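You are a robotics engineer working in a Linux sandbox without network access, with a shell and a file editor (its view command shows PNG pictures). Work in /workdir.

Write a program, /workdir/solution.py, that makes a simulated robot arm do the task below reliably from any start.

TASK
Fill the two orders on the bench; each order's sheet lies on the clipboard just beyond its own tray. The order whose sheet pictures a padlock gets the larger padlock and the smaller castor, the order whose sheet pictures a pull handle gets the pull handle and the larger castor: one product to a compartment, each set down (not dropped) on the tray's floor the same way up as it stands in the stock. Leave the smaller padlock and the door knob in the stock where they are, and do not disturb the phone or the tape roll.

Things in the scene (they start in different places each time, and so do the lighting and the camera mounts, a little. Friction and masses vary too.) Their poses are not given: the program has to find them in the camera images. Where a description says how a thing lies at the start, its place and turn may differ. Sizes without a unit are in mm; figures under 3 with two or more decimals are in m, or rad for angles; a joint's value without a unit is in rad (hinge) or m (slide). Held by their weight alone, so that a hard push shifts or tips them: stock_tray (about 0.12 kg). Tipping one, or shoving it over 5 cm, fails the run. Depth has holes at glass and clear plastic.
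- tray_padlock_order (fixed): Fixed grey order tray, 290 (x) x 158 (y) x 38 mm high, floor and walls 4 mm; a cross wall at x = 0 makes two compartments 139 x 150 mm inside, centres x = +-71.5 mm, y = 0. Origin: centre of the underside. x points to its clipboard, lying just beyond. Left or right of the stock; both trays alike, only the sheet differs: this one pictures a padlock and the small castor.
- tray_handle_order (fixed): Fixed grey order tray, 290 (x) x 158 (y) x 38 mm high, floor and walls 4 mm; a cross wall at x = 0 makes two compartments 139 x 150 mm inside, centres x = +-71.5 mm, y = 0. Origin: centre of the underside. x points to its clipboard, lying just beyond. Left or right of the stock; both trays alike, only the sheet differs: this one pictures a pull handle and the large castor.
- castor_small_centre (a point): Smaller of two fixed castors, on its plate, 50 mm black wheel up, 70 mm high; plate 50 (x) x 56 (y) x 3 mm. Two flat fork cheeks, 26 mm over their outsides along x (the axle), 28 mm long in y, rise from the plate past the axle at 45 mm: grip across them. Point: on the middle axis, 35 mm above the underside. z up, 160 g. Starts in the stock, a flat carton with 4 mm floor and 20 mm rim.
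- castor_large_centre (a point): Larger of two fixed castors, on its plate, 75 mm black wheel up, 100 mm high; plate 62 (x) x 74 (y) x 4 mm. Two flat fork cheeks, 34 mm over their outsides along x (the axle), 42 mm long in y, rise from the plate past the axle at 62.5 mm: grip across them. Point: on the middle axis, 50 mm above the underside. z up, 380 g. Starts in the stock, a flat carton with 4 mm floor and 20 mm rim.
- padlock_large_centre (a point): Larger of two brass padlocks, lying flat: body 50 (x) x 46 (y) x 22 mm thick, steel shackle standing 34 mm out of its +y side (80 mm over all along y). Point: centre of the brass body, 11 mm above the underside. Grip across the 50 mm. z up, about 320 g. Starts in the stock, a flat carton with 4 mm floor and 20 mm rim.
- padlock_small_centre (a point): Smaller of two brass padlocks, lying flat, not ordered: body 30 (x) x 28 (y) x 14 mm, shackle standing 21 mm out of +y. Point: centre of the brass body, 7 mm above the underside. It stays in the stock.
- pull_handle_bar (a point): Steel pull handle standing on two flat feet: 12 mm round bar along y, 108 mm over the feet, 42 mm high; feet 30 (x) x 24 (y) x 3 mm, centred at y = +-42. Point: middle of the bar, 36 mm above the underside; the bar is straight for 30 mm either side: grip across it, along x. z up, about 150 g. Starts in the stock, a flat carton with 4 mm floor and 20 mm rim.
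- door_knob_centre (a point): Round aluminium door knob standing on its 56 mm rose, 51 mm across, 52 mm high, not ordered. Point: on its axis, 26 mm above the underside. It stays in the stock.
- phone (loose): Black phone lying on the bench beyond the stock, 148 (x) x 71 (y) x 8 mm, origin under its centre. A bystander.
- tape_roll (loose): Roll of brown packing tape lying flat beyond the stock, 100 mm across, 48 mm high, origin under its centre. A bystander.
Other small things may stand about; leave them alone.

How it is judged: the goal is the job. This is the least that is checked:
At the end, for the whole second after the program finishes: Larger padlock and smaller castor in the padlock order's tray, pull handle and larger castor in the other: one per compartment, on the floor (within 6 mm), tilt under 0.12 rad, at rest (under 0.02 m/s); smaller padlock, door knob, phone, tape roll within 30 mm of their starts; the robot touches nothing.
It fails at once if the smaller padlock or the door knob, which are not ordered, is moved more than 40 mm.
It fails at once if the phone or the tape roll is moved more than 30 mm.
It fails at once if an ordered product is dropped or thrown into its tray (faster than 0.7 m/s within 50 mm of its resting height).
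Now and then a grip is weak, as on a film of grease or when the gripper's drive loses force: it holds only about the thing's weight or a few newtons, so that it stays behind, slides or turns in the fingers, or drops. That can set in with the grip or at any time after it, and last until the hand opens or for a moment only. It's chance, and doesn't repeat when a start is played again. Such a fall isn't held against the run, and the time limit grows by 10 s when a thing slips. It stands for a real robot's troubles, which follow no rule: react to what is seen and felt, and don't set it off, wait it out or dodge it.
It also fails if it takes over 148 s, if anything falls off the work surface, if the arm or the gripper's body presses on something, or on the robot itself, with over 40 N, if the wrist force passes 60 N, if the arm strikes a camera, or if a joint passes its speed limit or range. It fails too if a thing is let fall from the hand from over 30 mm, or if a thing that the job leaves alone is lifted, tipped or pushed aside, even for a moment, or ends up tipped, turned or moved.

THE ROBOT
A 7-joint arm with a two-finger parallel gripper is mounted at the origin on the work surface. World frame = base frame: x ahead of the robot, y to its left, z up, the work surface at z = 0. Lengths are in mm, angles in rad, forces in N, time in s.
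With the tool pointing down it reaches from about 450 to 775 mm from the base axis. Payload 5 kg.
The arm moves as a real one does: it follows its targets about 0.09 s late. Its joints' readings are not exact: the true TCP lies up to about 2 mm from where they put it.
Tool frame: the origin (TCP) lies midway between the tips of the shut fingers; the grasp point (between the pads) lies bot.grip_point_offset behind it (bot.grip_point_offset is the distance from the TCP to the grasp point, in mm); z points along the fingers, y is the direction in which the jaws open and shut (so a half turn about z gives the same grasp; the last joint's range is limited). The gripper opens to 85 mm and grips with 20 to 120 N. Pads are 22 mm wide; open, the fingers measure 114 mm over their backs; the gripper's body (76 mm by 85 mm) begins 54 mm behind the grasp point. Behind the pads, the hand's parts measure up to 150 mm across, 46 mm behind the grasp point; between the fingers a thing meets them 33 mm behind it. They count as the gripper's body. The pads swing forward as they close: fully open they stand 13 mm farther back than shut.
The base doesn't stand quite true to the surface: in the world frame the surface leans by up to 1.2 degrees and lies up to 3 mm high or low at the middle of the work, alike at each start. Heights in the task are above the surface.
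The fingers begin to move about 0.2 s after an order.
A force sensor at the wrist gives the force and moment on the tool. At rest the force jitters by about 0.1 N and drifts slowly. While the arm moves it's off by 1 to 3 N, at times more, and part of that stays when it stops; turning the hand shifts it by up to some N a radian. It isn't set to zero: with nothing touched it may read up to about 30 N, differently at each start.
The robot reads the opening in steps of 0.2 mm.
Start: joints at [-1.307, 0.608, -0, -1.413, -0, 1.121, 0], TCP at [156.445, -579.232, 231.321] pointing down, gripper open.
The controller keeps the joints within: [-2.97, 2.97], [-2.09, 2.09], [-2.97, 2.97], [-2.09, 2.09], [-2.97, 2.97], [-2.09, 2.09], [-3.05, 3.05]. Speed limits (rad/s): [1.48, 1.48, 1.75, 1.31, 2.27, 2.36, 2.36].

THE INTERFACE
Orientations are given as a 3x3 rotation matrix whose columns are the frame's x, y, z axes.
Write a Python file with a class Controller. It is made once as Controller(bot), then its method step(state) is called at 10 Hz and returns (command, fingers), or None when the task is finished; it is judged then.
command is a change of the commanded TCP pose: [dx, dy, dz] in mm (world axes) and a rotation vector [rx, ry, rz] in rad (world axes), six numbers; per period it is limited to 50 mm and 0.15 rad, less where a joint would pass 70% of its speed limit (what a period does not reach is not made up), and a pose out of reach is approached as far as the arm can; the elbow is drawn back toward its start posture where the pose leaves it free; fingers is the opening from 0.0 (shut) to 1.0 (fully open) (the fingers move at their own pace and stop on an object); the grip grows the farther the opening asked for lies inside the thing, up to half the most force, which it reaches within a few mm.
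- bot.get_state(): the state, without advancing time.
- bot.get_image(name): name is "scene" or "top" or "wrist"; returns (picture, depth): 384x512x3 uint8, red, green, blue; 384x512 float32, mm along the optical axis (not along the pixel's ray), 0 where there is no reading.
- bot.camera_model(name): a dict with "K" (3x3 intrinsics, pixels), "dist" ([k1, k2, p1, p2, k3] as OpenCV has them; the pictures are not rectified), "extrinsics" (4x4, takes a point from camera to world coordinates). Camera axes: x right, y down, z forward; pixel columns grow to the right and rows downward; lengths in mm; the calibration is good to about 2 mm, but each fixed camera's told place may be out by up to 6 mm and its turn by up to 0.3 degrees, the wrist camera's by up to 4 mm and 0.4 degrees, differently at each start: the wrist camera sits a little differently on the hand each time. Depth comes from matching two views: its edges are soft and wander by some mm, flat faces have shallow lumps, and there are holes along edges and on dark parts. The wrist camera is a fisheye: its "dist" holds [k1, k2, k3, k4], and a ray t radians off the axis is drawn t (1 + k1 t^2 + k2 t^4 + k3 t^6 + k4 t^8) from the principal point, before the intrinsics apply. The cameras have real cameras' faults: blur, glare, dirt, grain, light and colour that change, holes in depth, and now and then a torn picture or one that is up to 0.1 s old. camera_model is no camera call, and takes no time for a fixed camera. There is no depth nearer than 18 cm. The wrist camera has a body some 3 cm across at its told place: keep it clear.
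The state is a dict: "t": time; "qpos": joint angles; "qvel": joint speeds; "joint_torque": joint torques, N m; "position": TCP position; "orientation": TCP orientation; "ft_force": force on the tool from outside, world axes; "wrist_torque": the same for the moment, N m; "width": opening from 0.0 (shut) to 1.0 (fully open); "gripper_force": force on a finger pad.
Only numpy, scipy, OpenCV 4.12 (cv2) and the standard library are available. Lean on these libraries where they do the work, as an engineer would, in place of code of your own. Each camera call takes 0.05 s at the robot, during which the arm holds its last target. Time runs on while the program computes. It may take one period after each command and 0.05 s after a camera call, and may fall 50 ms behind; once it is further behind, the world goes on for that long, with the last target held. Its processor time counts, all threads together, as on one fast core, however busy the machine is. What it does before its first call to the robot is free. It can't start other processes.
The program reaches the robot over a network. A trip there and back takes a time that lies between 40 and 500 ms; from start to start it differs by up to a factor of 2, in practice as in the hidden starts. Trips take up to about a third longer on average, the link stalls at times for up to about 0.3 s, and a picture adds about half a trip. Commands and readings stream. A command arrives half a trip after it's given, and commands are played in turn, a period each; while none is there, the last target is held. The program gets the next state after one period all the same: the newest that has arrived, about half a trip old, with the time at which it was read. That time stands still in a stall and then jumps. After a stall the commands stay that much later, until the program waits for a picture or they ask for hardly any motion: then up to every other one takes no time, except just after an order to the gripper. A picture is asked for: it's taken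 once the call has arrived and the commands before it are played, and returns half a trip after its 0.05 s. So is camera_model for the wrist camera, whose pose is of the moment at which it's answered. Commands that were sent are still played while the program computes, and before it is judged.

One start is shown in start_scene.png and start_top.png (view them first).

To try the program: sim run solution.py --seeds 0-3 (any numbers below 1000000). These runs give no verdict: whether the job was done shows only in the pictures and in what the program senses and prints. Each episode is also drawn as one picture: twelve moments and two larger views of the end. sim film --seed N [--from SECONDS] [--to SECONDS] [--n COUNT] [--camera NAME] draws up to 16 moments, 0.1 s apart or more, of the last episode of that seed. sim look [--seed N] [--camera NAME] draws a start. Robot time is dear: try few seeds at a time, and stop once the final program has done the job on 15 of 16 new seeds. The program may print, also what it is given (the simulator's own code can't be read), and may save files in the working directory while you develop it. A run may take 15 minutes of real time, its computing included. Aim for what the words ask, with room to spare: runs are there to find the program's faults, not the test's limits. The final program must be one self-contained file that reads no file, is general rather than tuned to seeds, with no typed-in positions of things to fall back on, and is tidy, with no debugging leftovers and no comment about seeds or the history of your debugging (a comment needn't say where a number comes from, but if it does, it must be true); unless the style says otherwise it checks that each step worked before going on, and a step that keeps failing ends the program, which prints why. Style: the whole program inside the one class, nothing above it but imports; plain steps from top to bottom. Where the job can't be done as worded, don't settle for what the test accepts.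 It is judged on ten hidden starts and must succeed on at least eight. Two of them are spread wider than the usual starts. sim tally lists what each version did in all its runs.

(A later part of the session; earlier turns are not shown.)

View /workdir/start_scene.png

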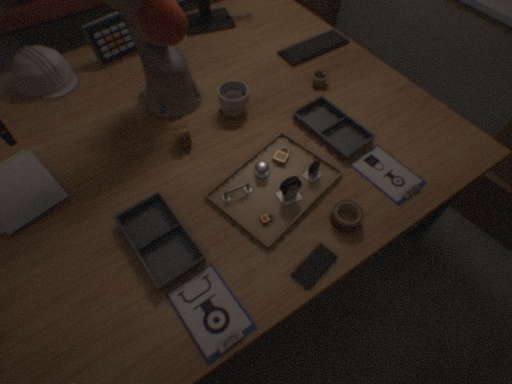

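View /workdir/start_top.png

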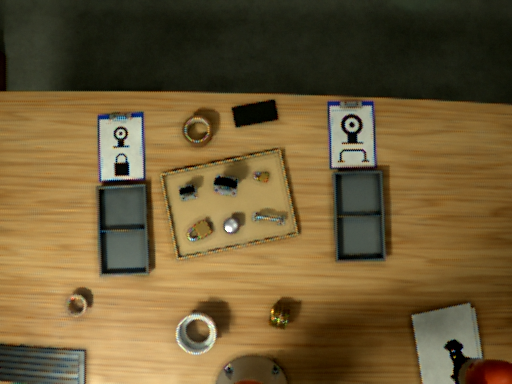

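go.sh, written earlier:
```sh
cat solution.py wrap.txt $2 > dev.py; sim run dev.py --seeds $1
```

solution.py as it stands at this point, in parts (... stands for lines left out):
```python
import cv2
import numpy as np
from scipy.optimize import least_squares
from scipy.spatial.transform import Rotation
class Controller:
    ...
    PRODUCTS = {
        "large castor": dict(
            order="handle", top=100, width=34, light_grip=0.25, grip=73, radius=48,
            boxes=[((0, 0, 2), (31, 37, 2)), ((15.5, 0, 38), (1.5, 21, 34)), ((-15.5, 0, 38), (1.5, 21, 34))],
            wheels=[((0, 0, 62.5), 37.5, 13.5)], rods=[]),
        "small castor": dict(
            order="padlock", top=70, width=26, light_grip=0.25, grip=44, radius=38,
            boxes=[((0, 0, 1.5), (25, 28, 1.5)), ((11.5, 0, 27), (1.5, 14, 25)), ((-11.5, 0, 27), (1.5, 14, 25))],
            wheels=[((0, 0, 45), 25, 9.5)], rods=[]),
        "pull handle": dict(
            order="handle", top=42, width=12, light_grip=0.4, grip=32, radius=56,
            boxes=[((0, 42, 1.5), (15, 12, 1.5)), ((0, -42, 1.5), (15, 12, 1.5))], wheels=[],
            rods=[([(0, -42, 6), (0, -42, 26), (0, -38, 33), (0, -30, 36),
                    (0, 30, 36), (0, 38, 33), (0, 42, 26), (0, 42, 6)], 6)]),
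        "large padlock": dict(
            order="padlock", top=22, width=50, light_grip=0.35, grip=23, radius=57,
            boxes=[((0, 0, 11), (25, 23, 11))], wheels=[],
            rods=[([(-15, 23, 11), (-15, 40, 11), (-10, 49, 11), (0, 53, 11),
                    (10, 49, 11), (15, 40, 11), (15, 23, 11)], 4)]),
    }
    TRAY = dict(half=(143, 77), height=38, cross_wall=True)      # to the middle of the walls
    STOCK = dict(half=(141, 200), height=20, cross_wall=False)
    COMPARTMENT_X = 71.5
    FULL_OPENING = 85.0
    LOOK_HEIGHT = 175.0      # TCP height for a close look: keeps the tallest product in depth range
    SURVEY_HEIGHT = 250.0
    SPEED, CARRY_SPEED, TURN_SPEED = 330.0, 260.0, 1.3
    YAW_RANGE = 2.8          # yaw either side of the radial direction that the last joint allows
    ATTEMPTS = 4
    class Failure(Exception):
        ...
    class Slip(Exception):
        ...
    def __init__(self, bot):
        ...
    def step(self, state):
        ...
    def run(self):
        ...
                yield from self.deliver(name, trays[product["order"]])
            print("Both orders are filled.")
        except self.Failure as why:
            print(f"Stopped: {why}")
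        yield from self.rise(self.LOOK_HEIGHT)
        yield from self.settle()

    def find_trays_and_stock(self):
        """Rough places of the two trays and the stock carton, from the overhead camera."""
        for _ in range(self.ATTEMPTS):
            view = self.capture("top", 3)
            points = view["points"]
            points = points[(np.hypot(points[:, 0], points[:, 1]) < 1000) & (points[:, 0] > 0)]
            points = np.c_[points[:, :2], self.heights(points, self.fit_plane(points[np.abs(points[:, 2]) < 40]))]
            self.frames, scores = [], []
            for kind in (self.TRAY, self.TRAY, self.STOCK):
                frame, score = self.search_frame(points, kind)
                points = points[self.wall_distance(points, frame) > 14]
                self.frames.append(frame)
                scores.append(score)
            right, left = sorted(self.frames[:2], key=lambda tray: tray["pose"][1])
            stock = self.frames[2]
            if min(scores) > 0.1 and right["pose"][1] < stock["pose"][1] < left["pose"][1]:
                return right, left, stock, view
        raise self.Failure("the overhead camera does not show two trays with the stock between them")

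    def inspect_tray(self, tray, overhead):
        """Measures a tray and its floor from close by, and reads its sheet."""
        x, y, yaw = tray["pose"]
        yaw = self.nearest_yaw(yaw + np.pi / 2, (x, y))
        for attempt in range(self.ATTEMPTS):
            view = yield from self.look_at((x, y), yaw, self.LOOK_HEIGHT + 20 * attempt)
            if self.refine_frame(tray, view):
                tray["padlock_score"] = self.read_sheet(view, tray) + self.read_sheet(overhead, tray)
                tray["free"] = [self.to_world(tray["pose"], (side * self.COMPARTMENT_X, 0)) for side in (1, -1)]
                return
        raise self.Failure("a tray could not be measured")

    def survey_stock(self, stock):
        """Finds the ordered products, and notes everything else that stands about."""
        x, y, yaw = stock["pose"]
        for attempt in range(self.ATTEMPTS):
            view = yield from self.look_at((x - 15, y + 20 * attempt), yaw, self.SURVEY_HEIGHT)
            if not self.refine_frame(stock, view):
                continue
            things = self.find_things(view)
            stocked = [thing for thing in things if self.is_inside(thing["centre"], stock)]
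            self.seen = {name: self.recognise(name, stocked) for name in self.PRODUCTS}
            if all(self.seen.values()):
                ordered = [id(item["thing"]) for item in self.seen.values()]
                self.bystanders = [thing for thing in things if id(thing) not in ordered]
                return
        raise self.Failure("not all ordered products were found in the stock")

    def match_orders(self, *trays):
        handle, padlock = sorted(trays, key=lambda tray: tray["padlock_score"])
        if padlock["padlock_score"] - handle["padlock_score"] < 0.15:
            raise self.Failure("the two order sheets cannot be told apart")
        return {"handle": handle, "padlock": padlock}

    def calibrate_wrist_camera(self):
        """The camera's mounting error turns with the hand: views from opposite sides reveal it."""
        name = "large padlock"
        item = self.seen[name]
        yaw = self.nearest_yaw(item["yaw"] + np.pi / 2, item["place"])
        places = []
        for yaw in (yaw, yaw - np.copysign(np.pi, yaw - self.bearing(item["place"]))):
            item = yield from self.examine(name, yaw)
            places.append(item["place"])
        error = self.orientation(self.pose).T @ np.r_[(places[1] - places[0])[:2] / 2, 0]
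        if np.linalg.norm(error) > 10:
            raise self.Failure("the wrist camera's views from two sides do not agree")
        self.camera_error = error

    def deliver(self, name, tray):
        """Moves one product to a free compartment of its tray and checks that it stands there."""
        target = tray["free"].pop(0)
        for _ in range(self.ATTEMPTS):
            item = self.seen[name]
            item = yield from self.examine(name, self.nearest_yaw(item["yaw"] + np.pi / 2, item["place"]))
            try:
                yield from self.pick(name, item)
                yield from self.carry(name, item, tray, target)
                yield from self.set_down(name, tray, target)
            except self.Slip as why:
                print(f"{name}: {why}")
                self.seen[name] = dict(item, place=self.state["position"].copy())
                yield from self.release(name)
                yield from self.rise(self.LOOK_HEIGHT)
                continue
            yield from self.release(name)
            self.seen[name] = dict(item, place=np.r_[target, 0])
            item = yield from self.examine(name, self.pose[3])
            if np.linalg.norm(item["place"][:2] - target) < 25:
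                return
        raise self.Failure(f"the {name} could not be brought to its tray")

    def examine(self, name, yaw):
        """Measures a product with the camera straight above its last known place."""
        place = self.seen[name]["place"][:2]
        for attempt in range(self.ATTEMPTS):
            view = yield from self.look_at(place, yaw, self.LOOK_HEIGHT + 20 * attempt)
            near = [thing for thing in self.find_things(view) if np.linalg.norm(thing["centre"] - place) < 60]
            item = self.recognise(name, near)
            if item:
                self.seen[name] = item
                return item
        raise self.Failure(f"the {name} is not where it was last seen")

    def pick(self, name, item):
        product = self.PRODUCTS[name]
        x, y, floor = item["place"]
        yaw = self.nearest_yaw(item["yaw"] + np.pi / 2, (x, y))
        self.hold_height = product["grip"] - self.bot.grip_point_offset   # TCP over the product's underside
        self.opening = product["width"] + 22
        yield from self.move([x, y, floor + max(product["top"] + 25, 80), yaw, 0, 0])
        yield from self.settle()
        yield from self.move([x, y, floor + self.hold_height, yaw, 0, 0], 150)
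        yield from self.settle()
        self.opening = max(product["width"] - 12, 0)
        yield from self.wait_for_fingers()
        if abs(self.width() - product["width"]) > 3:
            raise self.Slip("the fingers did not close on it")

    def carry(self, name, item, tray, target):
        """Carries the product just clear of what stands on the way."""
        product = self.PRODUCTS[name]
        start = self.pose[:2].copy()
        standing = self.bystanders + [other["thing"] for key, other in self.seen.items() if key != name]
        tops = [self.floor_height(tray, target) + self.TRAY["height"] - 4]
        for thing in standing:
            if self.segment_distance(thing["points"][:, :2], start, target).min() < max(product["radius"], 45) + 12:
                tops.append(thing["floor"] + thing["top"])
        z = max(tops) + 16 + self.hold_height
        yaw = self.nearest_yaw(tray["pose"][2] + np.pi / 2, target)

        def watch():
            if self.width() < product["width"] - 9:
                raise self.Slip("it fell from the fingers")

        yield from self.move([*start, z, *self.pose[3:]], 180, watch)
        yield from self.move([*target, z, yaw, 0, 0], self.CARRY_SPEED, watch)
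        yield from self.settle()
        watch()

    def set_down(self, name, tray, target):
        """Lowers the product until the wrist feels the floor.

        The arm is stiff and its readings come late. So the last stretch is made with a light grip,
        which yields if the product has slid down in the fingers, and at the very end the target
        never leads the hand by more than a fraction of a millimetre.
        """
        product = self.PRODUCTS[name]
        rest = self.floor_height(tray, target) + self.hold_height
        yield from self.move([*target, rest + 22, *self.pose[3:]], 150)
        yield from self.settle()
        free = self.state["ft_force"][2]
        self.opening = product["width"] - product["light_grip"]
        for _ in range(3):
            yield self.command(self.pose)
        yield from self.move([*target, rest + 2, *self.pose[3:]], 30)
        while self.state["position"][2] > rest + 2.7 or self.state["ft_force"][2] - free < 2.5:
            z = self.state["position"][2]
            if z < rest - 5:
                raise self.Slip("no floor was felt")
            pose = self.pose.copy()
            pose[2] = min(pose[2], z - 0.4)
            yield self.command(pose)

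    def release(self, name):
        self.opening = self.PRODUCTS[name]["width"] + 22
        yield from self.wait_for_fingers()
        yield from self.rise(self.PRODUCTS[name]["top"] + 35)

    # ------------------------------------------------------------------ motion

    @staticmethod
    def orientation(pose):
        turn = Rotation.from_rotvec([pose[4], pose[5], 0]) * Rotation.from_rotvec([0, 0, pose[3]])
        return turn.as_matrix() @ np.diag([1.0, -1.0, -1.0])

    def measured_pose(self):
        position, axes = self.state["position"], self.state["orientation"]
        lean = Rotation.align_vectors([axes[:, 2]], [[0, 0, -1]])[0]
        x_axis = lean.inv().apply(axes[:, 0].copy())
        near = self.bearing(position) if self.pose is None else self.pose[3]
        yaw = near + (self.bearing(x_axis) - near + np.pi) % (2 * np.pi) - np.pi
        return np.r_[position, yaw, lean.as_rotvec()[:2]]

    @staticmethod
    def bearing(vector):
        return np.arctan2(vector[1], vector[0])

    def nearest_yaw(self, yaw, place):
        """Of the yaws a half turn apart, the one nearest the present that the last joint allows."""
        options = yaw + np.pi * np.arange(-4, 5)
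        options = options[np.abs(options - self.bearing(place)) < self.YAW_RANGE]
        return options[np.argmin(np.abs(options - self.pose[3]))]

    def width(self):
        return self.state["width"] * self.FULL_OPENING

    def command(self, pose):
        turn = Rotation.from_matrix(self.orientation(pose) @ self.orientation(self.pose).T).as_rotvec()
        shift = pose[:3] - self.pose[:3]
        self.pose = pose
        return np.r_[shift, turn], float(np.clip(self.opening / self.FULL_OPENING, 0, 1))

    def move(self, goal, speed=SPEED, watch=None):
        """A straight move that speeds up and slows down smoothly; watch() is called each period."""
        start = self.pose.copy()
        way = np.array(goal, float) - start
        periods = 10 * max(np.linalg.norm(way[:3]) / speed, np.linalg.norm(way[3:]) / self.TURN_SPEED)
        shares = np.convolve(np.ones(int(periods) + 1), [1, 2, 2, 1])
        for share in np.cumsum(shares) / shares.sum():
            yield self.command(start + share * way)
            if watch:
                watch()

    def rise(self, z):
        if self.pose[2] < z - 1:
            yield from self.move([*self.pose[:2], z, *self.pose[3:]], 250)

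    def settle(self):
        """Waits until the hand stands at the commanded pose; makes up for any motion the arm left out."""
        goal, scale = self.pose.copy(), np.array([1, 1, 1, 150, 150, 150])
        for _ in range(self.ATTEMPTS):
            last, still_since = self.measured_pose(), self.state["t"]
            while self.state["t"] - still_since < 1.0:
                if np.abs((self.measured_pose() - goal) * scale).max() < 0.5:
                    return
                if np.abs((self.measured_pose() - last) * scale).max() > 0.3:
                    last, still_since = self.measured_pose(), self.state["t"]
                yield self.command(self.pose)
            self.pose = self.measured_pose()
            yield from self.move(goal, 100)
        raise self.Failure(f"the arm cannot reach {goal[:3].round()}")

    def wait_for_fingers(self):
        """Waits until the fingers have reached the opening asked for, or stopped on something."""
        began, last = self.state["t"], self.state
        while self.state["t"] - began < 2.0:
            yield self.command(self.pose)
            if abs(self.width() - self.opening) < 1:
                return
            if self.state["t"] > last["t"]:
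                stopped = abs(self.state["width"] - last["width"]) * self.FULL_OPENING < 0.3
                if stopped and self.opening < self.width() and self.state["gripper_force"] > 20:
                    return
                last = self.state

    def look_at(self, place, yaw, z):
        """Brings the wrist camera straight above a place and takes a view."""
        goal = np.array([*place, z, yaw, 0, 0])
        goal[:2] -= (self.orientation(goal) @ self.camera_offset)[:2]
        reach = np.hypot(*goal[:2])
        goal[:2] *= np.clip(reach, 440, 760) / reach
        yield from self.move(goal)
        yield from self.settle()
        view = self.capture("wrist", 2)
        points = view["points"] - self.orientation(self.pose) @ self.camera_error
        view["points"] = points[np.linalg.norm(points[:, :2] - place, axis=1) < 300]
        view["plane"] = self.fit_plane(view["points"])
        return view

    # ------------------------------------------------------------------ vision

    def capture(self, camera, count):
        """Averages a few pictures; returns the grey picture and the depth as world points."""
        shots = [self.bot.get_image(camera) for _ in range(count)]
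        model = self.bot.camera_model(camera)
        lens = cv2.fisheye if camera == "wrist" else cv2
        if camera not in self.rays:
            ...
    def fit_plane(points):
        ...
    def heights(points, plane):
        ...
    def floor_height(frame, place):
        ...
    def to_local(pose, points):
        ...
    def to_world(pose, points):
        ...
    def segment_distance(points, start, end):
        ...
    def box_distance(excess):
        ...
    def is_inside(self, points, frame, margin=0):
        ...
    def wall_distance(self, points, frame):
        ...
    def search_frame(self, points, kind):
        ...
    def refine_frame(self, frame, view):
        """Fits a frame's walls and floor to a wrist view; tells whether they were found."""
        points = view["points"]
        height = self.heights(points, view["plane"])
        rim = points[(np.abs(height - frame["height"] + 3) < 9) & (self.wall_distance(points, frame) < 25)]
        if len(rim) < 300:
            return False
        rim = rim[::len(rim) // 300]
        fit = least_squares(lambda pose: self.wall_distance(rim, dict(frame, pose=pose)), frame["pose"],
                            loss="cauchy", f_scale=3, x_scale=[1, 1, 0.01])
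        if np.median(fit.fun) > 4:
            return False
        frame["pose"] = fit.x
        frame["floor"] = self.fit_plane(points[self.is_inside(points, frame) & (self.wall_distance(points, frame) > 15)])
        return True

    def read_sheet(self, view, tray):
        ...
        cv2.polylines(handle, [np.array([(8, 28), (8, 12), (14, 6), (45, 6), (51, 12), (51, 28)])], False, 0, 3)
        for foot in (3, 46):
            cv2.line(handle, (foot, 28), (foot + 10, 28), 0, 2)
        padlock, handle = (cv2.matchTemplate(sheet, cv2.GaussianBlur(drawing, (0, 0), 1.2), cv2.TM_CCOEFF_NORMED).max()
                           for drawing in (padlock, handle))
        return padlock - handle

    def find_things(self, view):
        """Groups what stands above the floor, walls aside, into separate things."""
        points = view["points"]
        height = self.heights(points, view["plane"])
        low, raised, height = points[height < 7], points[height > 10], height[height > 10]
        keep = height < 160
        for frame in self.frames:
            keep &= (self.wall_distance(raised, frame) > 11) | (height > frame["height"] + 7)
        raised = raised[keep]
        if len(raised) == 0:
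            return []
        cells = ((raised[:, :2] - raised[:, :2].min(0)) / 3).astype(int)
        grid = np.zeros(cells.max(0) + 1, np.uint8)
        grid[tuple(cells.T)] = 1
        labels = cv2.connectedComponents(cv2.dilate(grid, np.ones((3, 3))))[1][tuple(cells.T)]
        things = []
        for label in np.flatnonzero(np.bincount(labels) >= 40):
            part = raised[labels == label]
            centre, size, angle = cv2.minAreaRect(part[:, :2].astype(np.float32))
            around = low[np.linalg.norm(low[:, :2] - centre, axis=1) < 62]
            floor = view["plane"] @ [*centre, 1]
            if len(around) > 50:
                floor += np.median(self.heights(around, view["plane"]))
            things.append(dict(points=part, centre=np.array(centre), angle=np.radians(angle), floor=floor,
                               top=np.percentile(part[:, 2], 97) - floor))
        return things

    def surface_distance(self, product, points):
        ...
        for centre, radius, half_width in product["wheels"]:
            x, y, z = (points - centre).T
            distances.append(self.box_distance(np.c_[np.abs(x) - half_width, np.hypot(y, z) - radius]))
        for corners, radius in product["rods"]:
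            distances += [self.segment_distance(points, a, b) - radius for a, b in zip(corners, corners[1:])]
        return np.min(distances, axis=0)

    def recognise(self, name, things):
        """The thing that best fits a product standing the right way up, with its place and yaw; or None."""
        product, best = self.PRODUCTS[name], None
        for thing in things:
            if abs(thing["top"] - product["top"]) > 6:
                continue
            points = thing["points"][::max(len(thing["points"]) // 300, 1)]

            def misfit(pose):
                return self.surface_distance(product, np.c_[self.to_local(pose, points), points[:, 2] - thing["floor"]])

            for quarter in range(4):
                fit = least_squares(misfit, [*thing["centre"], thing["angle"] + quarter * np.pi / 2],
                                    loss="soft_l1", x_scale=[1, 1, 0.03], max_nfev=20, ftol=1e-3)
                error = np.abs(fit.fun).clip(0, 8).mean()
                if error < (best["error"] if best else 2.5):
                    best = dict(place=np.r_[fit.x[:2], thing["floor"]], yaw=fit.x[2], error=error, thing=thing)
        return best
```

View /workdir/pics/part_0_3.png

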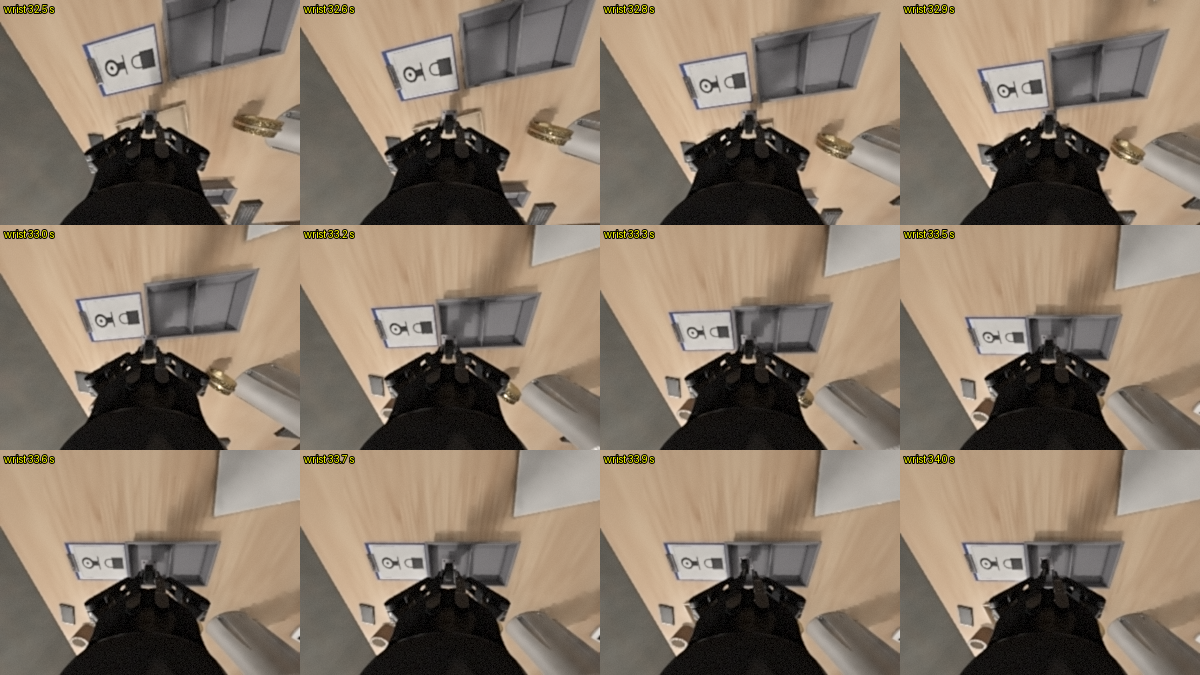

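```bash
cd /workdir; cp solution.py v1.py; python3 - <<'E'
s=open('v1.py').read()
def cut(a,b): return s[s.index(a):s.index(b)]
head='''import itertools

import cv2
import numpy as np
from scipy.optimize import least_squares
from scipy.spatial import cKDTree
from scipy.spatial.transform import Rotation


class Controller:
    """Fills the two orders. run() is the job from top to bottom; each yield is one control period.

    pose:  of the hand, [x, y, z, yaw, lean about x, lean about y]; with no lean it points down.
    frame: a tray or the stock carton, with its place [x, y, yaw], its size and its floor plane.
    thing: a group of depth points that stand above the floor.
    item:  a thing recognised as a product, with the origin (middle of its underside) and axes.
    """

    # Tall products come first, so that the others can be carried low. In a product's own frame:
    # boxes are (centre, half sizes), wheels (centre, radius, half width), rods (corners, radius).
    # grips are (centre, jaw axis, width, distance from the centre back to the grasp point), the best
    # first. squeeze is how far inside the width the fingers are sent, for a pad force near 14 N:
    # ample for the weight, yet a product that meets the floor early slides instead of jarring the arm.
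    PRODUCTS = {
        "large castor": dict(
            order="handle", top=100, radius=48, squeeze=0.33,
            grips=[((0, 0, 62.5), (1, 0, 0), 34, 10.5), ((0, 0, 62.5), (0, 1, 0), 75, 10.5)],
            boxes=[((0, 0, 2), (31, 37, 2)), ((15.5, 0, 38), (1.5, 21, 34)), ((-15.5, 0, 38), (1.5, 21, 34))],
            wheels=[((0, 0, 62.5), 37.5, 13.5)], rods=[]),
        "small castor": dict(
            order="padlock", top=70, radius=38, squeeze=0.33,
            grips=[((0, 0, 45), (1, 0, 0), 26, 0), ((0, 0, 45), (0, 1, 0), 50, 3)],
            boxes=[((0, 0, 1.5), (25, 28, 1.5)), ((11.5, 0, 27), (1.5, 14, 25)), ((-11.5, 0, 27), (1.5, 14, 25))],
            wheels=[((0, 0, 45), 25, 9.5)], rods=[]),
        "pull handle": dict(
            order="handle", top=42, radius=56, squeeze=0.7,
            grips=[((0, y, 36), axis, 12, -3) for y in (0, 17, -17)
                   for axis in ((1, 0, 0), (0.8, 0, 0.6), (0.8, 0, -0.6))],
            boxes=[((0, 42, 1.5), (15, 12, 1.5)), ((0, -42, 1.5), (15, 12, 1.5))], wheels=[],
            rods=[([(0, -42, 6), (0, -42, 26), (0, -38, 33), (0, -30, 36),
                    (0, 30, 36), (0, 38, 33), (0, 42, 26), (0, 42, 6)], 6)]),
        "large padlock": dict(
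            order="padlock", top=22, radius=57, squeeze=0.58,
            grips=[((0, y, 11), (1, 0, 0), 50, 11) for y in (3, 13, -10)],
            boxes=[((0, 0, 11), (25, 23, 11))], wheels=[],
            rods=[([(-15, 23, 11), (-15, 40, 11), (-10, 49, 11), (0, 53, 11),
                    (10, 49, 11), (15, 40, 11), (15, 23, 11)], 4)]),
    }
    TRAY = dict(half=(143, 77), height=38, cross_wall=True)      # half sizes to the middle of the walls
    STOCK = dict(half=(141, 200), height=20, cross_wall=False)
    COMPARTMENT_X = 71.5
    SHOULDER, UPPER_ARM, FOREARM, WRIST_TO_TCP = 360.0, 420.0, 400.0, 300.0
    FULL_OPENING = 85.0
    LOOK_HEIGHT = 175.0      # of the TCP for a close look: keeps the tallest product within depth range
    SURVEY_HEIGHT = 250.0
    STAND_OFF = 110.0        # the hand comes and goes along its own axis over this distance
    SPEED, CARRY_SPEED, TURN_SPEED = 320.0, 250.0, 1.3
    YAW_RANGE = 2.8          # either side of the radial direction, as the last joint allows
    ATTEMPTS = 4

    class Failure(Exception):
        """A step keeps failing: the program ends."""

    class Mishap(Exception):
        """This attempt at moving a product went wrong: look again and retry."""

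    def __init__(self, bot):
        self.bot = bot
        self.state = None
        self.pose = None                 # as commanded
        self.opening = self.FULL_OPENING
        self.rays = {}                   # per camera, one for each pixel
        self.camera_offset = None        # of the wrist camera in the tool frame, as told
        self.camera_error = np.zeros(3)  # how far its readings are off, in the tool frame
        self.frames = []
        self.items = {}                  # the ordered products as last seen
        self.bystanders = []
        self.mishaps = 0
        self.script = self.run()

    def step(self, state):
        self.state = state
        return next(self.script, None)

    # ------------------------------------------------------------------ the job

    def run(self):
        self.pose = self.pose_of(self.state["position"], self.state["orientation"])
        self.camera_offset = self.state["orientation"].T @ (
            self.bot.camera_model("wrist")["extrinsics"][:3, 3] - self.state["position"])
        try:
            right, left, stock, overhead = self.find_trays_and_stock()
            yield from self.inspect_tray(right, overhead)
            yield from self.survey_stock(stock)
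            yield from self.inspect_tray(left, overhead)
            trays = self.match_orders(right, left)
            yield from self.calibrate_wrist_camera()
            for name, product in self.PRODUCTS.items():
                yield from self.deliver(name, trays[product["order"]])
            if self.mishaps:             # a falling product may have upset one already delivered
                for name in ("small castor", "large castor"):
                    yield from self.deliver(name, trays[self.PRODUCTS[name]["order"]])
            print("Both orders are filled.")
        except self.Failure as why:
            print(f"Stopped: {why}.")
            yield from self.move([*self.pose[:2], max(self.pose[2], self.LOOK_HEIGHT), *self.pose[3:]])

'''
job=cut('    def find_trays_and_stock','    def calibrate_wrist_camera')
job=job.replace('''                tray["free"] = [self.to_world(tray["pose"], (side * self.COMPARTMENT_X, 0)) for side in (1, -1)]
''','''                self.note_bystanders(self.find_things(view), view)
''')
job=job.replace('''            self.seen = {name: self.recognise(name, stocked) for name in self.PRODUCTS}
            if all(self.seen.values()):
                ordered = [id(item["thing"]) for item in self.seen.values()]
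                self.bystanders = [thing for thing in things if id(thing) not in ordered]
                return
''','''            items = {name: self.recognise_upright(name, stocked) for name in self.PRODUCTS}
            if all(items.values()):
                self.items = items
                self.bystanders += [thing for thing in stocked
                                    if all(thing is not item["thing"] for item in items.values())]
                self.note_bystanders(things, view)
                return
''')
job=job.replace("self.note_bystanders(self.find_things(view), view)","self.note_bystanders(self.find_things(view))").replace("self.note_bystanders(things, view)","self.note_bystanders(things)")
job=job.replace('''    def match_orders''','''    def note_bystanders(self, things):
        self.bystanders += [thing for thing in things
                            if not any(self.is_inside(thing["centre"], frame) for frame in self.frames)]

    def match_orders''')
job+='''    def calibrate_wrist_camera(self):
        """The camera's mounting error turns with the hand: views from opposite sides reveal it."""
        name = "large padlock"
        place = self.items[name]["origin"]
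        first = self.nearest_yaw(self.bearing(self.items[name]["axes"][:, 1]), place)
        origins = []
        for yaw in (first, first - np.copysign(np.pi, first - self.bearing(place))):
            item, _ = yield from self.examine(name, yaw)
            origins.append(item["origin"])
        self.camera_error = self.orientation(self.pose).T @ np.r_[(origins[1] - origins[0])[:2] / 2, 0]
        if np.linalg.norm(self.camera_error) > 10:
            raise self.Failure("the wrist camera's views from two sides do not agree")
        for frame in self.frames:
            frame["pose"][:2] -= (frame["seen_with"] @ self.camera_error)[:2]
        for thing in self.other_things(None):
            thing["points"] = thing["points"] - thing["seen_with"] @ self.camera_error

    def deliver(self, name, tray):
        """Moves a product to a free compartment of its tray, until it is seen standing there."""
        yaw = None
        for attempt in range(self.ATTEMPTS + 1):
            item, view = yield from self.examine(name, yaw)
            free = self.free_compartments(name, tray)
            if any(self.stands_in(name, item, tray, centre) for centre in free):
                return
            if attempt == self.ATTEMPTS or not free:
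                break
            plan = self.plan_transfer(name, item, view, tray, free[0])
            try:
                yield from self.pick(name, plan)
                yield from self.carry(name, plan)
                yield from self.set_down(name, plan["place"])
                expected = free[0]
            except self.Mishap as why:
                print(f"The {name} {why}: looking for it again.")
                self.mishaps += 1
                expected = why.args[1:] or self.state["position"][:2]
            yield from self.release(name, plan)
            self.items[name] = dict(item, origin=np.r_[expected, 0])
            yaw = self.nearest_yaw(self.pose[3], expected)
        raise self.Failure(f"the {name} could not be brought to its tray")

    def examine(self, name, yaw=None):
        """Finds a product near its last known place, and measures it from straight above."""
        place = self.items[name]["origin"][:2]
        if yaw is None:
            yaw = self.nearest_yaw(self.bearing(self.items[name]["axes"][:, 1]), place)
        for attempt in range(self.ATTEMPTS + 1):
            view = yield from self.look_at(place, yaw, self.LOOK_HEIGHT + 10 * attempt)
            things = self.find_things(view, self.other_things(name))
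            item = self.recognise_upright(name, things) or self.recognise_fallen(name, things, view)
            if item and np.linalg.norm(item["thing"]["centre"] - place) < 45:
                self.items[name] = item
                return item, view
            if item:
                place = item["thing"]["centre"]
            else:                        # hidden, or a hole in the depth: try from another side
                yaw += np.copysign(np.pi / 2, self.bearing(place) - yaw) * (1 + attempt % 2)
            yaw = np.clip(yaw, self.bearing(place) - self.YAW_RANGE, self.bearing(place) + self.YAW_RANGE)
        raise self.Failure(f"the {name} cannot be found")

    def other_things(self, name):
        return self.bystanders + [item["thing"] for other, item in self.items.items() if other != name]

    def free_compartments(self, name, tray):
        """Centres of a tray's compartments that hold no other product, the far one first."""
        taken = [item["thing"]["centre"] for other, item in self.items.items() if other != name]
        centres = [self.to_world(tray["pose"], (side * self.COMPARTMENT_X, 0)) for side in (1, -1)]
        return [centre for centre in centres if all(np.linalg.norm(centre - place) > 72 for place in taken)]

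    def stands_in(self, name, item, tray, centre):
        """Whether an item stands upright on the tray's floor, wholly within one compartment."""
        body = self.body_points(name) @ item["axes"].T + item["origin"]
        inside = np.abs(self.to_local([*centre, tray["pose"][2]], body)) < (72, 77)
        on_floor = abs(item["origin"][2] - self.floor_height(tray, centre)) < 4
        return item["upright"] and on_floor and inside.all()

    def pick(self, name, plan):
        """Grips a product, lifts it and checks the grip."""
        grasp = plan["grasp"]
        self.opening = plan["opening"]
        yield from self.move(self.backed_off(grasp))
        yield from self.settle()
        free = self.state["ft_force"]
        if not (yield from self.move(grasp, 170, lambda: np.linalg.norm(self.state["ft_force"] - free) > 12)):
            raise self.Mishap("was bumped on the way in")
        yield from self.settle()
        self.opening = plan["width"] - self.PRODUCTS[name]["squeeze"]
        yield from self.wait_for_fingers()
        if self.state["gripper_force"] < 5 or abs(self.width() - plan["width"]) > 2:
            raise self.Mishap("was not gripped properly")
        yield from self.move_held([*grasp[:2], plan["lift"], *grasp[3:]], 180)
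        if self.state["gripper_force"] < 5:
            yield from self.set_down(name, grasp)
            raise self.Mishap("was held too weakly and put back")

    def carry(self, name, plan):
        yield from self.move_held([*plan["place"][:2], plan["lift"], *plan["place"][3:]], self.CARRY_SPEED)

    def set_down(self, name, place):
        """Lowers the product until the wrist feels the floor.

        The arm is stiff and its readings come late, so over the last millimetres the target never
        leads the measured position by more than a fraction of a millimetre.
        """
        yield self.command(self.pose)
        hanging = self.state["ft_force"][2]
        yield from self.move_held(place + [0, 0, 2, 0, 0, 0], 90, 1.5)
        for _ in range(100):
            z = self.state["position"][2]
            if self.state["ft_force"][2] - hanging > 1.5:
                return
            if z < place[2] - 4 or self.is_empty():
                break
            yield self.command(np.r_[self.pose[:2], min(self.pose[2], z - 0.4), self.pose[3:]])
        raise self.Mishap("was not felt to touch the floor")

    def release(self, name, plan):
        self.opening = plan["opening"]
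        yield from self.wait_for_fingers()
        if abs(self.width() - self.opening) > 3:
            raise self.Failure(f"the fingers do not let go of the {name}")
        yield from self.move(self.backed_off(self.pose, np.clip(150 - self.pose[2], 0, self.STAND_OFF)), 250)

    # ------------------------------------------------------------------ planning

    def plan_transfer(self, name, item, view, tray, centre):
        """Chooses a grip that clears the surroundings both where the item lies and in the tray.

        A product in its usual stance is gripped from straight above. For one that has fallen or
        lies close to something, the hand leans, and it leans the other way to set it down upright.
        """
        product = self.PRODUCTS[name]
        target = np.r_[centre, self.floor_height(tray, centre)]
        seen = view["points"][self.heights(view["points"], view["plane"]) > 10]
        seen = seen[self.surface_distance(product, (seen - item["origin"]) @ item["axes"]) > 9]
        seen = seen[cKDTree(item["thing"]["points"]).query(seen, distance_upper_bound=3)[0] > 2]
        around_item = self.obstacles(np.r_[item["thing"]["centre"], item["thing"]["floor"]], [seen])
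        around_target = self.obstacles(target, [thing["points"] for thing in self.other_things(name)])

        leans = (0, 0.3, -0.3, 0.6, -0.6, 0.8, -0.8, 1.0, -1.0)
        for needed, lean, (point, jaws, width, back), slack in itertools.product(
                (4, 1.5), leans, product["grips"], (22, 10)):
            opening = min(width + slack, self.FULL_OPENING)
            along = Rotation.from_rotvec(lean * np.array(jaws)).apply(np.cross(jaws, np.cross(jaws, [0, 0, 1.0])))
            along /= np.linalg.norm(along)
            tcp = point + along * (self.bot.grip_point_offset - back)
            hands = [np.c_[np.cross(side, along), side, along] for side in (np.array(jaws), -np.array(jaws))]
            grasps = [(self.pose_of(item["origin"] + item["axes"] @ tcp, item["axes"] @ hand), hand) for hand in hands]
            for grasp, hand in sorted(grasps, key=lambda option: abs(option[0][3] - self.pose[3])):
                if not self.is_feasible(grasp, width, opening, around_item, needed):
                    continue
                for quarters in ((0, 2), (1, 3)):
                    turns = [Rotation.from_rotvec([0, 0, tray["pose"][2] + q * np.pi / 2]).as_matrix() for q in quarters]
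                    places = [self.pose_of(target + turn @ tcp, turn @ hand) for turn in turns]
                    for place in sorted(places, key=lambda option: abs(option[3] - grasp[3])):
                        if self.is_feasible(place, width, opening, around_target, needed):
                            lift = self.carrying_height(name, item, target) + tcp[2]
                            return dict(grasp=grasp, place=place, width=width, opening=opening,
                                        lift=max(lift, grasp[2] + 25))
        raise self.Failure(f"the {name} lies so that it cannot be gripped and set upright")

    def carrying_height(self, name, item, target):
        """Height for the product's underside: safely over all on the way, but no higher."""
        reach = max(self.PRODUCTS[name]["radius"], 45) + 10
        heights = [target[2] + self.TRAY["height"] + 14]
        for thing in self.other_things(name):
            if self.segment_distance(thing["points"][:, :2], item["origin"][:2], target[:2]).min() < reach:
                heights.append(thing["floor"] + thing["top"] + 25)
        return max(heights) + (0 if item["upright"] else 45)     # room to turn it upright

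    def obstacles(self, spot, clouds):
        """Points to keep clear of around a spot on the floor: the clouds, the walls and the floor."""
        grid = np.indices((61, 61)).reshape(2, -1).T * 5.0 - 150 + spot[:2]
        floor = np.c_[grid, np.full(len(grid), spot[2])]
        walls = [floor[self.wall_distance(floor, frame) < 3] + [0, 0, height - 4]
                 for frame in self.frames for height in np.linspace(12, frame["height"], 3)]
        points = np.vstack([floor, *walls, *[cloud[::3] for cloud in clouds]])
        return points[np.linalg.norm(points[:, :2] - spot[:2], axis=1) < 200]

    def is_feasible(self, pose, width, opening, obstacles, needed):
        """Whether the arm reaches a pose and its stand-off, with the hand clear of the obstacles."""
        if np.hypot(*pose[4:]) > 1.05 or not (self.reaches(pose) and self.reaches(self.backed_off(pose))):
            return False
        tip = -13 * (width / self.FULL_OPENING) ** 2.7           # the pads stand back when open
        parts = [((-11, -opening / 2 - 14.5, -40), (11, opening / 2 + 14.5, tip)),      # fingertips
                 ((-19, -opening / 2 - 30, -65), (19, opening / 2 + 30, -42)),          # links
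                 ((-19, -75, -130), (19, 75, -60)),                                     # knuckles
                 ((-38, -43, -260), (38, 43, -72)),                                     # body
                 (self.camera_offset - 22, self.camera_offset + 22)]
        points = (obstacles - pose[:3]) @ self.orientation(pose)
        return all(self.box_distance(np.maximum(low - points, points - high)).min() > needed for low, high in parts)

    def reaches(self, pose):
        """Whether the joints stay well within their ranges at a pose, with the elbow up."""
        axes = self.orientation(pose)
        wrist = pose[:3] - self.WRIST_TO_TCP * axes[:, 2] - [0, 0, self.SHOULDER]
        cosine = (wrist @ wrist - self.UPPER_ARM ** 2 - self.FOREARM ** 2) / (2 * self.UPPER_ARM * self.FOREARM)
        elbow = np.arccos(np.clip(cosine, -1, 1))
        slope = np.arctan2(np.hypot(*wrist[:2]), wrist[2]) + np.arctan2(
            self.UPPER_ARM * np.sin(elbow), self.FOREARM + self.UPPER_ARM * np.cos(elbow))
        forearm = Rotation.from_euler("ZY", [self.bearing(wrist), slope]).as_matrix()
        roll, bend, spin = Rotation.from_matrix(forearm.T @ axes @ np.diag([-1, -1, 1])).as_euler("ZYZ")
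        return 0.3 < elbow < 2.05 and abs(roll) < 2 and 0.25 < bend < 2 and abs(spin) < self.YAW_RANGE

    # ------------------------------------------------------------------ motion

'''
motion=cut('    @staticmethod\n    def orientation','    def measured_pose')+'''    def pose_of(self, position, axes, near=None):
        """The pose for a TCP position and tool axes, with its yaw within a half turn of `near`."""
        normal = np.cross([0, 0, -1], axes[:, 2])
        lean = normal / max(np.linalg.norm(normal), 1e-9) * np.arctan2(np.linalg.norm(normal), -axes[2, 2])
        yaw = self.bearing(Rotation.from_rotvec(-lean).as_matrix() @ axes[:, 0])
        near = self.bearing(position) if near is None else near
        return np.r_[position, near + (yaw - near + np.pi) % (2 * np.pi) - np.pi, lean[:2]]

    def backed_off(self, pose, distance=STAND_OFF):
        return np.r_[pose[:3] - distance * self.orientation(pose)[:, 2], pose[3:]]

'''+cut('    @staticmethod\n    def bearing','    def command')+'''    def is_empty(self):
        return self.state["gripper_force"] < 0.2

'''+cut('    def command','    def move(')+'''    def move(self, goal, speed=SPEED, stop=None):
        """A straight move with smooth ends; tells whether it got through without stop() coming true."""
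        start = self.pose.copy()
        way = np.array(goal, float) - start
        turn_speed = self.TURN_SPEED if np.abs(way[4:]).max() < 0.1 else self.TURN_SPEED / 2
        periods = 10 * max(np.linalg.norm(way[:3]) / speed, np.linalg.norm(way[3:]) / turn_speed)
        shares = np.convolve(np.ones(int(periods) + 1), [1, 2, 2, 1])
        for share in np.cumsum(shares) / shares.sum():
            if stop and stop():
                return False
            yield self.command(start + share * way)
        return True

    def move_held(self, goal, speed, tolerance=0.5):
        """Moves a held product to a goal; halts as soon as the pads lose it."""
        arrived = False
        while not arrived:
            arrived = yield from self.move(goal, speed, self.is_empty)
            lost_at = self.state["position"][:2]
            yield from self.settle(tolerance)
            if self.is_empty():
                raise self.Mishap("slipped from the fingers", *lost_at)

    def settle(self, tolerance=0.5):
        """Waits until the hand stands at the commanded pose; makes up for any motion the arm left out."""
        goal, scale = self.pose.copy(), np.array([1, 1, 1, 150, 150, 150])
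        for _ in range(self.ATTEMPTS):
            last, still_since = np.full(6, np.inf), self.state["t"]
            while self.state["t"] - still_since < 1.0:
                measured = self.pose_of(self.state["position"], self.state["orientation"], goal[3])
                if np.abs((measured - goal) * scale).max() < tolerance:
                    return
                if np.abs((measured - last) * scale).max() > 0.3:
                    last, still_since = measured, self.state["t"]
                yield self.command(self.pose)
            self.pose = measured
            yield from self.move(goal, 100)
        raise self.Failure(f"the arm cannot reach {goal[:3].round()}")

    def wait_for_fingers(self):
        """Waits until the fingers have come to rest at the opening asked for."""
        began, there_since = self.state["t"], None
        while self.state["t"] - began < 2.0:
            yield self.command(self.pose)
            if abs(self.width() - self.opening) > 1:
                there_since = None
            elif there_since is None:
                there_since = self.state["t"]
            elif self.state["t"] - there_since > 0.05:
                return

'''+cut('    def look_at','    # ------------------------------------------------------------------ vision')
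motion=motion.replace('''        points = view["points"] - self.orientation(self.pose) @ self.camera_error
''','''        view["hand_axes"] = self.orientation(self.pose)
        points = view["points"] - view["hand_axes"] @ self.camera_error
''')
vis=cut('    # ------------------------------------------------------------------ vision','    def recognise(')
vis=vis.replace('''        frame["pose"] = fit.x
''','''        frame["pose"], frame["seen_with"] = fit.x, view["hand_axes"]
''').replace('''    def find_things(self, view):
        """Groups what stands above the floor, walls aside, into separate things."""''','''    def find_things(self, view, known=()):
        """Groups what stands above the floor into separate things, walls and known things aside."""''')
vis=vis.replace('''        raised = raised[keep]
''','''        for thing in known:
            apart = cKDTree(thing["points"][:, :2]).query(raised[:, :2], distance_upper_bound=8)[0]
            keep &= (apart > 7) | (raised[:, 2] > thing["floor"] + thing["top"] + 6)
        raised = raised[keep]
''').replace('''top=np.percentile(part[:, 2], 97) - floor))''','''top=np.percentile(part[:, 2], 97) - floor, seen_with=view["hand_axes"]))''')
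vis+='''    def body_points(self, name):
        """Points spread over a product's surface, in its own frame."""
        product = self.PRODUCTS[name]
        grid = np.mgrid[-30:31:4, -56:57:4, 2:101:4].reshape(3, -1).T.astype(float)
        return grid[np.abs(self.surface_distance(product, grid) + 1.5) < 2]

    def recognise_upright(self, name, things):
        """The item for the thing that best fits a product standing on the floor, or None."""
        product, best = self.PRODUCTS[name], None
        for thing in things:
            if abs(thing["top"] - product["top"]) > 4.5 or len(thing["points"]) < 100:
                continue
            points = thing["points"][::max(len(thing["points"]) // 300, 1)]

            def misfit(pose):
                return self.surface_distance(product, np.c_[self.to_local(pose, points), points[:, 2] - thing["floor"]])

            for quarter in range(4):
                fit = least_squares(misfit, [*thing["centre"], thing["angle"] + quarter * np.pi / 2],
                                    loss="soft_l1", x_scale=[1, 1, 0.03], max_nfev=20, ftol=1e-3)
                error = np.abs(fit.fun).clip(0, 8).mean()
                if error < (best["error"] if best else 2.0):
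                    best = dict(origin=np.r_[fit.x[:2], thing["floor"]], error=error, thing=thing, upright=True,
                                axes=Rotation.from_rotvec([0, 0, fit.x[2]]).as_matrix())
        return best

    def recognise_fallen(self, name, things, view):
        """The item for a product that lies or leans anyhow, or None."""
        product, body, best = self.PRODUCTS[name], self.body_points(name), None
        eye = view["model"]["extrinsics"][:3, 3] - view["hand_axes"] @ self.camera_error
        things = [thing for thing in things if len(thing["points"]) > 150 and np.ptp(thing["points"], axis=0).max() < 130]
        for thing in sorted(things, key=lambda thing: np.linalg.norm(thing["centre"] - eye[:2]))[:2]:
            points = thing["points"][::max(len(thing["points"]) // 200, 1)]
            sights = view["points"][np.linalg.norm(view["points"][:, :2] - thing["centre"], axis=1) < 140] - eye
            ranges = np.linalg.norm(sights, axis=1)
            sight_tree = cKDTree(sights / ranges[:, None])
            for tip, quarter in itertools.product(((0, 0), (0.8, 0), (1.6, 0), (0, 0.8), (0, 1.6), (-0.8, 0)), range(4)):
                start = Rotation.from_rotvec([0, 0, thing["angle"] + quarter * np.pi / 2]) * Rotation.from_rotvec([*tip, 0])
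                turned = start.apply(body)
                origin = np.r_[thing["centre"] - (turned.max(0) + turned.min(0))[:2] / 2,
                               thing["floor"] + thing["top"] - turned[:, 2].max()]

                def axes_of(guess):
                    return (Rotation.from_rotvec(guess[3:]) * start).as_matrix()

                def misfit(guess):
                    axes = axes_of(guess)
                    sunk = max(thing["floor"] - guess[2] - (body @ axes[2]).min(), 0)
                    return np.r_[self.surface_distance(product, (points - guess[:3]) @ axes), np.full(10, sunk)]

                fit = least_squares(misfit, [*origin, 0, 0, 0], loss="soft_l1",
                                    x_scale=[1, 1, 1, 0.03, 0.03, 0.03], max_nfev=25, ftol=3e-3)
                # A pose is also wrong if the camera sees through where the product would be.
                placed = body @ axes_of(fit.x).T + fit.x[:3] - eye
                distance = np.linalg.norm(placed, axis=1)
                gap, nearest = sight_tree.query(placed / distance[:, None])
                seen_through = np.mean((gap < 0.005) & (distance < ranges[nearest] - 8))
                error = np.abs(fit.fun).clip(0, 8).mean() + 10 * seen_through
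                if error < (best["error"] if best else 3.0):
                    best = dict(origin=fit.x[:3], axes=axes_of(fit.x), error=error, thing=thing, upright=False)
            if best:
                break
        return best
'''
t=head+job+motion+vis
t=t.replace('''print(f"The {name} {why}: looking for it again.")''','''print(f"The {name} {why.args[0]}: looking for it again.")''')
open('solution.py','w').write(t)
w=open('wrap.txt').read()
w=w.replace('''if n in('examine','search') and r: x='%s yaw %.2f err %.2f top %.1f'%(r['place'],r['yaw'],r['error'],r['thing']['top'])''','''if n=='examine': i=r[0]; x='%s x%s z%s err %.2f top %.1f'%(i['origin'].round(1),i['axes'][:,0],'' if i['upright'] else i['axes'][:,2],i['error'],i['thing']['top'])''')
w=w.replace("if n in('pick','carry'): x='w %.1f g %.0f'%(s.width(),s.state['gripper_force'])","if n in('pick','carry'): x='w %.1f/%.0f g %.1f %s'%(s.width(),a[1]['opening'],s.state['gripper_force'],a[1]['grasp' if n=='pick' else 'place'][3:])")
w=w.replace("s.state['position'][2]-s.floor_height(a[1],a[2])-s.hold_height","s.state['position'][2]-a[1][2]")
w=w.replace("        print('%.1f-","        if n not in('release','carry'): print('%.1f-")
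open('wrap.txt','w').write(w)
E
bash go.sh 3-4
```

```text
seed 3: ran (70.52 s, 1.83 s of it while the program computed)
  peaks (forces smoothed over 0.04 s; joint_speed as a share of its limit): {'wrist_N': 13.33, 'joint_speed': 0.62}
  printed:
    log 4
    0.0-3.1 inspect_tray  [ 389.05 -366.14    0.02] sheet 0.91
    3.1-5.4 survey_stock  [602.35  22.21   0.11] z570 5.9
    5.4-7.6 inspect_tray  [385.39 371.76  -0.11] sheet -0.62
    7.6-9.7 examine large padlock [663.8 134.5   5.4] x[0.97 0.23 0.  ] z err 0.55 top 23.2
    9.7-13.1 examine large padlock [664.8 136.8   5. ] x[0.97 0.23 0.  ] z err 0.60 top 23.1
    7.6-13.1 calibrate_wrist_camera  [-1.04 -0.79  0.  ]
    13.1-15.0 examine large castor [ 554.6 -110.3    6.2] x[0.93 0.36 0.  ] z err 0.95 top 99.9
    15.0-19.1 pick large castor w 34.0/56 g 14.4 [-1.2  0.   0. ]
    21.6-23.9 set_down large castor dz 0.6 g 14
    25.2-26.0 examine large castor [455.8 365.4   8.2] x[-1.    0.05  0.  ] z err 0.79 top 100.0
    26.0-28.6 examine small castor [692.6 -95.9   4.2] x[-0.98  0.2   0.  ] z err 0.81 top 70.1
    28.6-32.6 pick small castor w 26.0/48 g 19.1 [-1.78  0.    0.  ]
    34.6-37.1 set_down small castor dz -0.1 g 19
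    38.5-39.3 examine small castor [ 460.9 -365.9    6.6] x[ 1.   -0.09  0.  ] z err 0.91 top 70.3
    39.3-41.7 examine pull handle [675.6  31.8   4.7] x[0.94 0.35 0.  ] z err 0.64 top 42.6
    41.7-46.1 pick pull handle w 11.5/34 g 9.3 [-1.21  0.    0.  ]
    48.7-52.4 set_down pull handle dz -0.6 g 10
    53.8-54.6 examine pull handle [315.7 379.6   9.9] x[-0.99  0.11  0.  ] z err 0.76 top 42.8
    54.6-56.9 examine large padlock [665.5 136.3   5.1] x[0.97 0.24 0.  ] z err 0.59 top 23.1
    56.9-61.0 pick large padlock w 49.5/72 g 9.3 [-1.33  0.    0.  ]
    64.0-66.5 set_down large padlock dz 0.4 g 10
    67.9-68.7 examine large padlock [ 316.9 -368.9    8.5] x[1.   0.03 0.  ] z err 0.60 top 23.0
    Both orders are filled.
seed 4: ran (76.2 s, 1.85 s of it while the program computed)
  peaks (forces smoothed over 0.04 s; joint_speed as a share of its limit): {'wrist_N': 9.26, 'joint_speed': 0.7}
  printed:
    log 3
    0.0-3.7 inspect_tray  [ 521.24 -376.14   -0.1 ] sheet -0.69
    3.7-6.3 survey_stock  [500.47  -5.01  -0.11] z570 1.9
    6.3-10.7 inspect_tray  [439.67 370.05  -0.13] sheet 0.88
    10.7-13.6 examine large padlock [ 428.9 -133.5    3.7] x[0.97 0.24 0.  ] z err 0.60 top 23.0
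    13.6-17.3 examine large padlock [ 428.7 -135.     4. ] x[0.97 0.24 0.  ] z err 0.59 top 23.0
    10.7-17.3 calibrate_wrist_camera  [-0.72 -0.28  0.  ]
    17.3-18.9 examine large castor [ 558.7 -138.     2.2] x[-0.99  0.13  0.  ] z err 0.90 top 99.9
    18.9-22.9 pick large castor w 34.0/56 g 9.1 [1.44 0.   0.  ]
    24.5-26.6 set_down large castor dz 0.5 g 11
    27.9-28.7 examine large castor [ 590.8 -383.8    1.1] x[-1.    0.07  0.  ] z err 0.96 top 99.9
    28.7-33.0 examine small castor [431.4   1.7   4. ] x[ 0.97 -0.24  0.  ] z err 0.72 top 70.1
    33.0-37.7 pick small castor w 25.7/48 g 6.4 [1.32 0.   0.  ]
    39.8-42.7 set_down small castor dz 0.5 g 7
    44.2-45.1 examine small castor [509.7 360.6   3.6] x[-0.99  0.12  0.  ] z err 0.89 top 69.9
    45.1-47.1 examine pull handle [442.4 122.9   4. ] x[-1.   -0.04  0.  ] z err 0.73 top 42.6
    47.1-51.2 pick pull handle w 11.5/34 g 9.6 [1.61 0.   0.  ]
    53.8-56.2 set_down pull handle dz 0.3 g 10
    57.6-58.5 examine pull handle [ 448.7 -369.9    2.8] x[ 0.99 -0.1   0.  ] z err 0.73 top 42.6
    58.5-60.5 examine large padlock [ 427.6 -134.9    3.8] x[0.97 0.24 0.  ] z err 0.60 top 23.1
    60.5-64.8 pick large padlock w 49.5/72 g 10.3 [1.81 0.   0.  ]
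    69.0-71.8 set_down large padlock dz 0.3 g 10
    73.3-74.2 examine large padlock [367.6 379.3   5.3] x[ 0.99 -0.12  0.  ] z err 0.61 top 23.1
    Both orders are filled.
seed 3 drawn, picture: /workdir/pics/film_8_3.png
seed 4 drawn, picture: /workdir/pics/film_8_4.png
2 run
```

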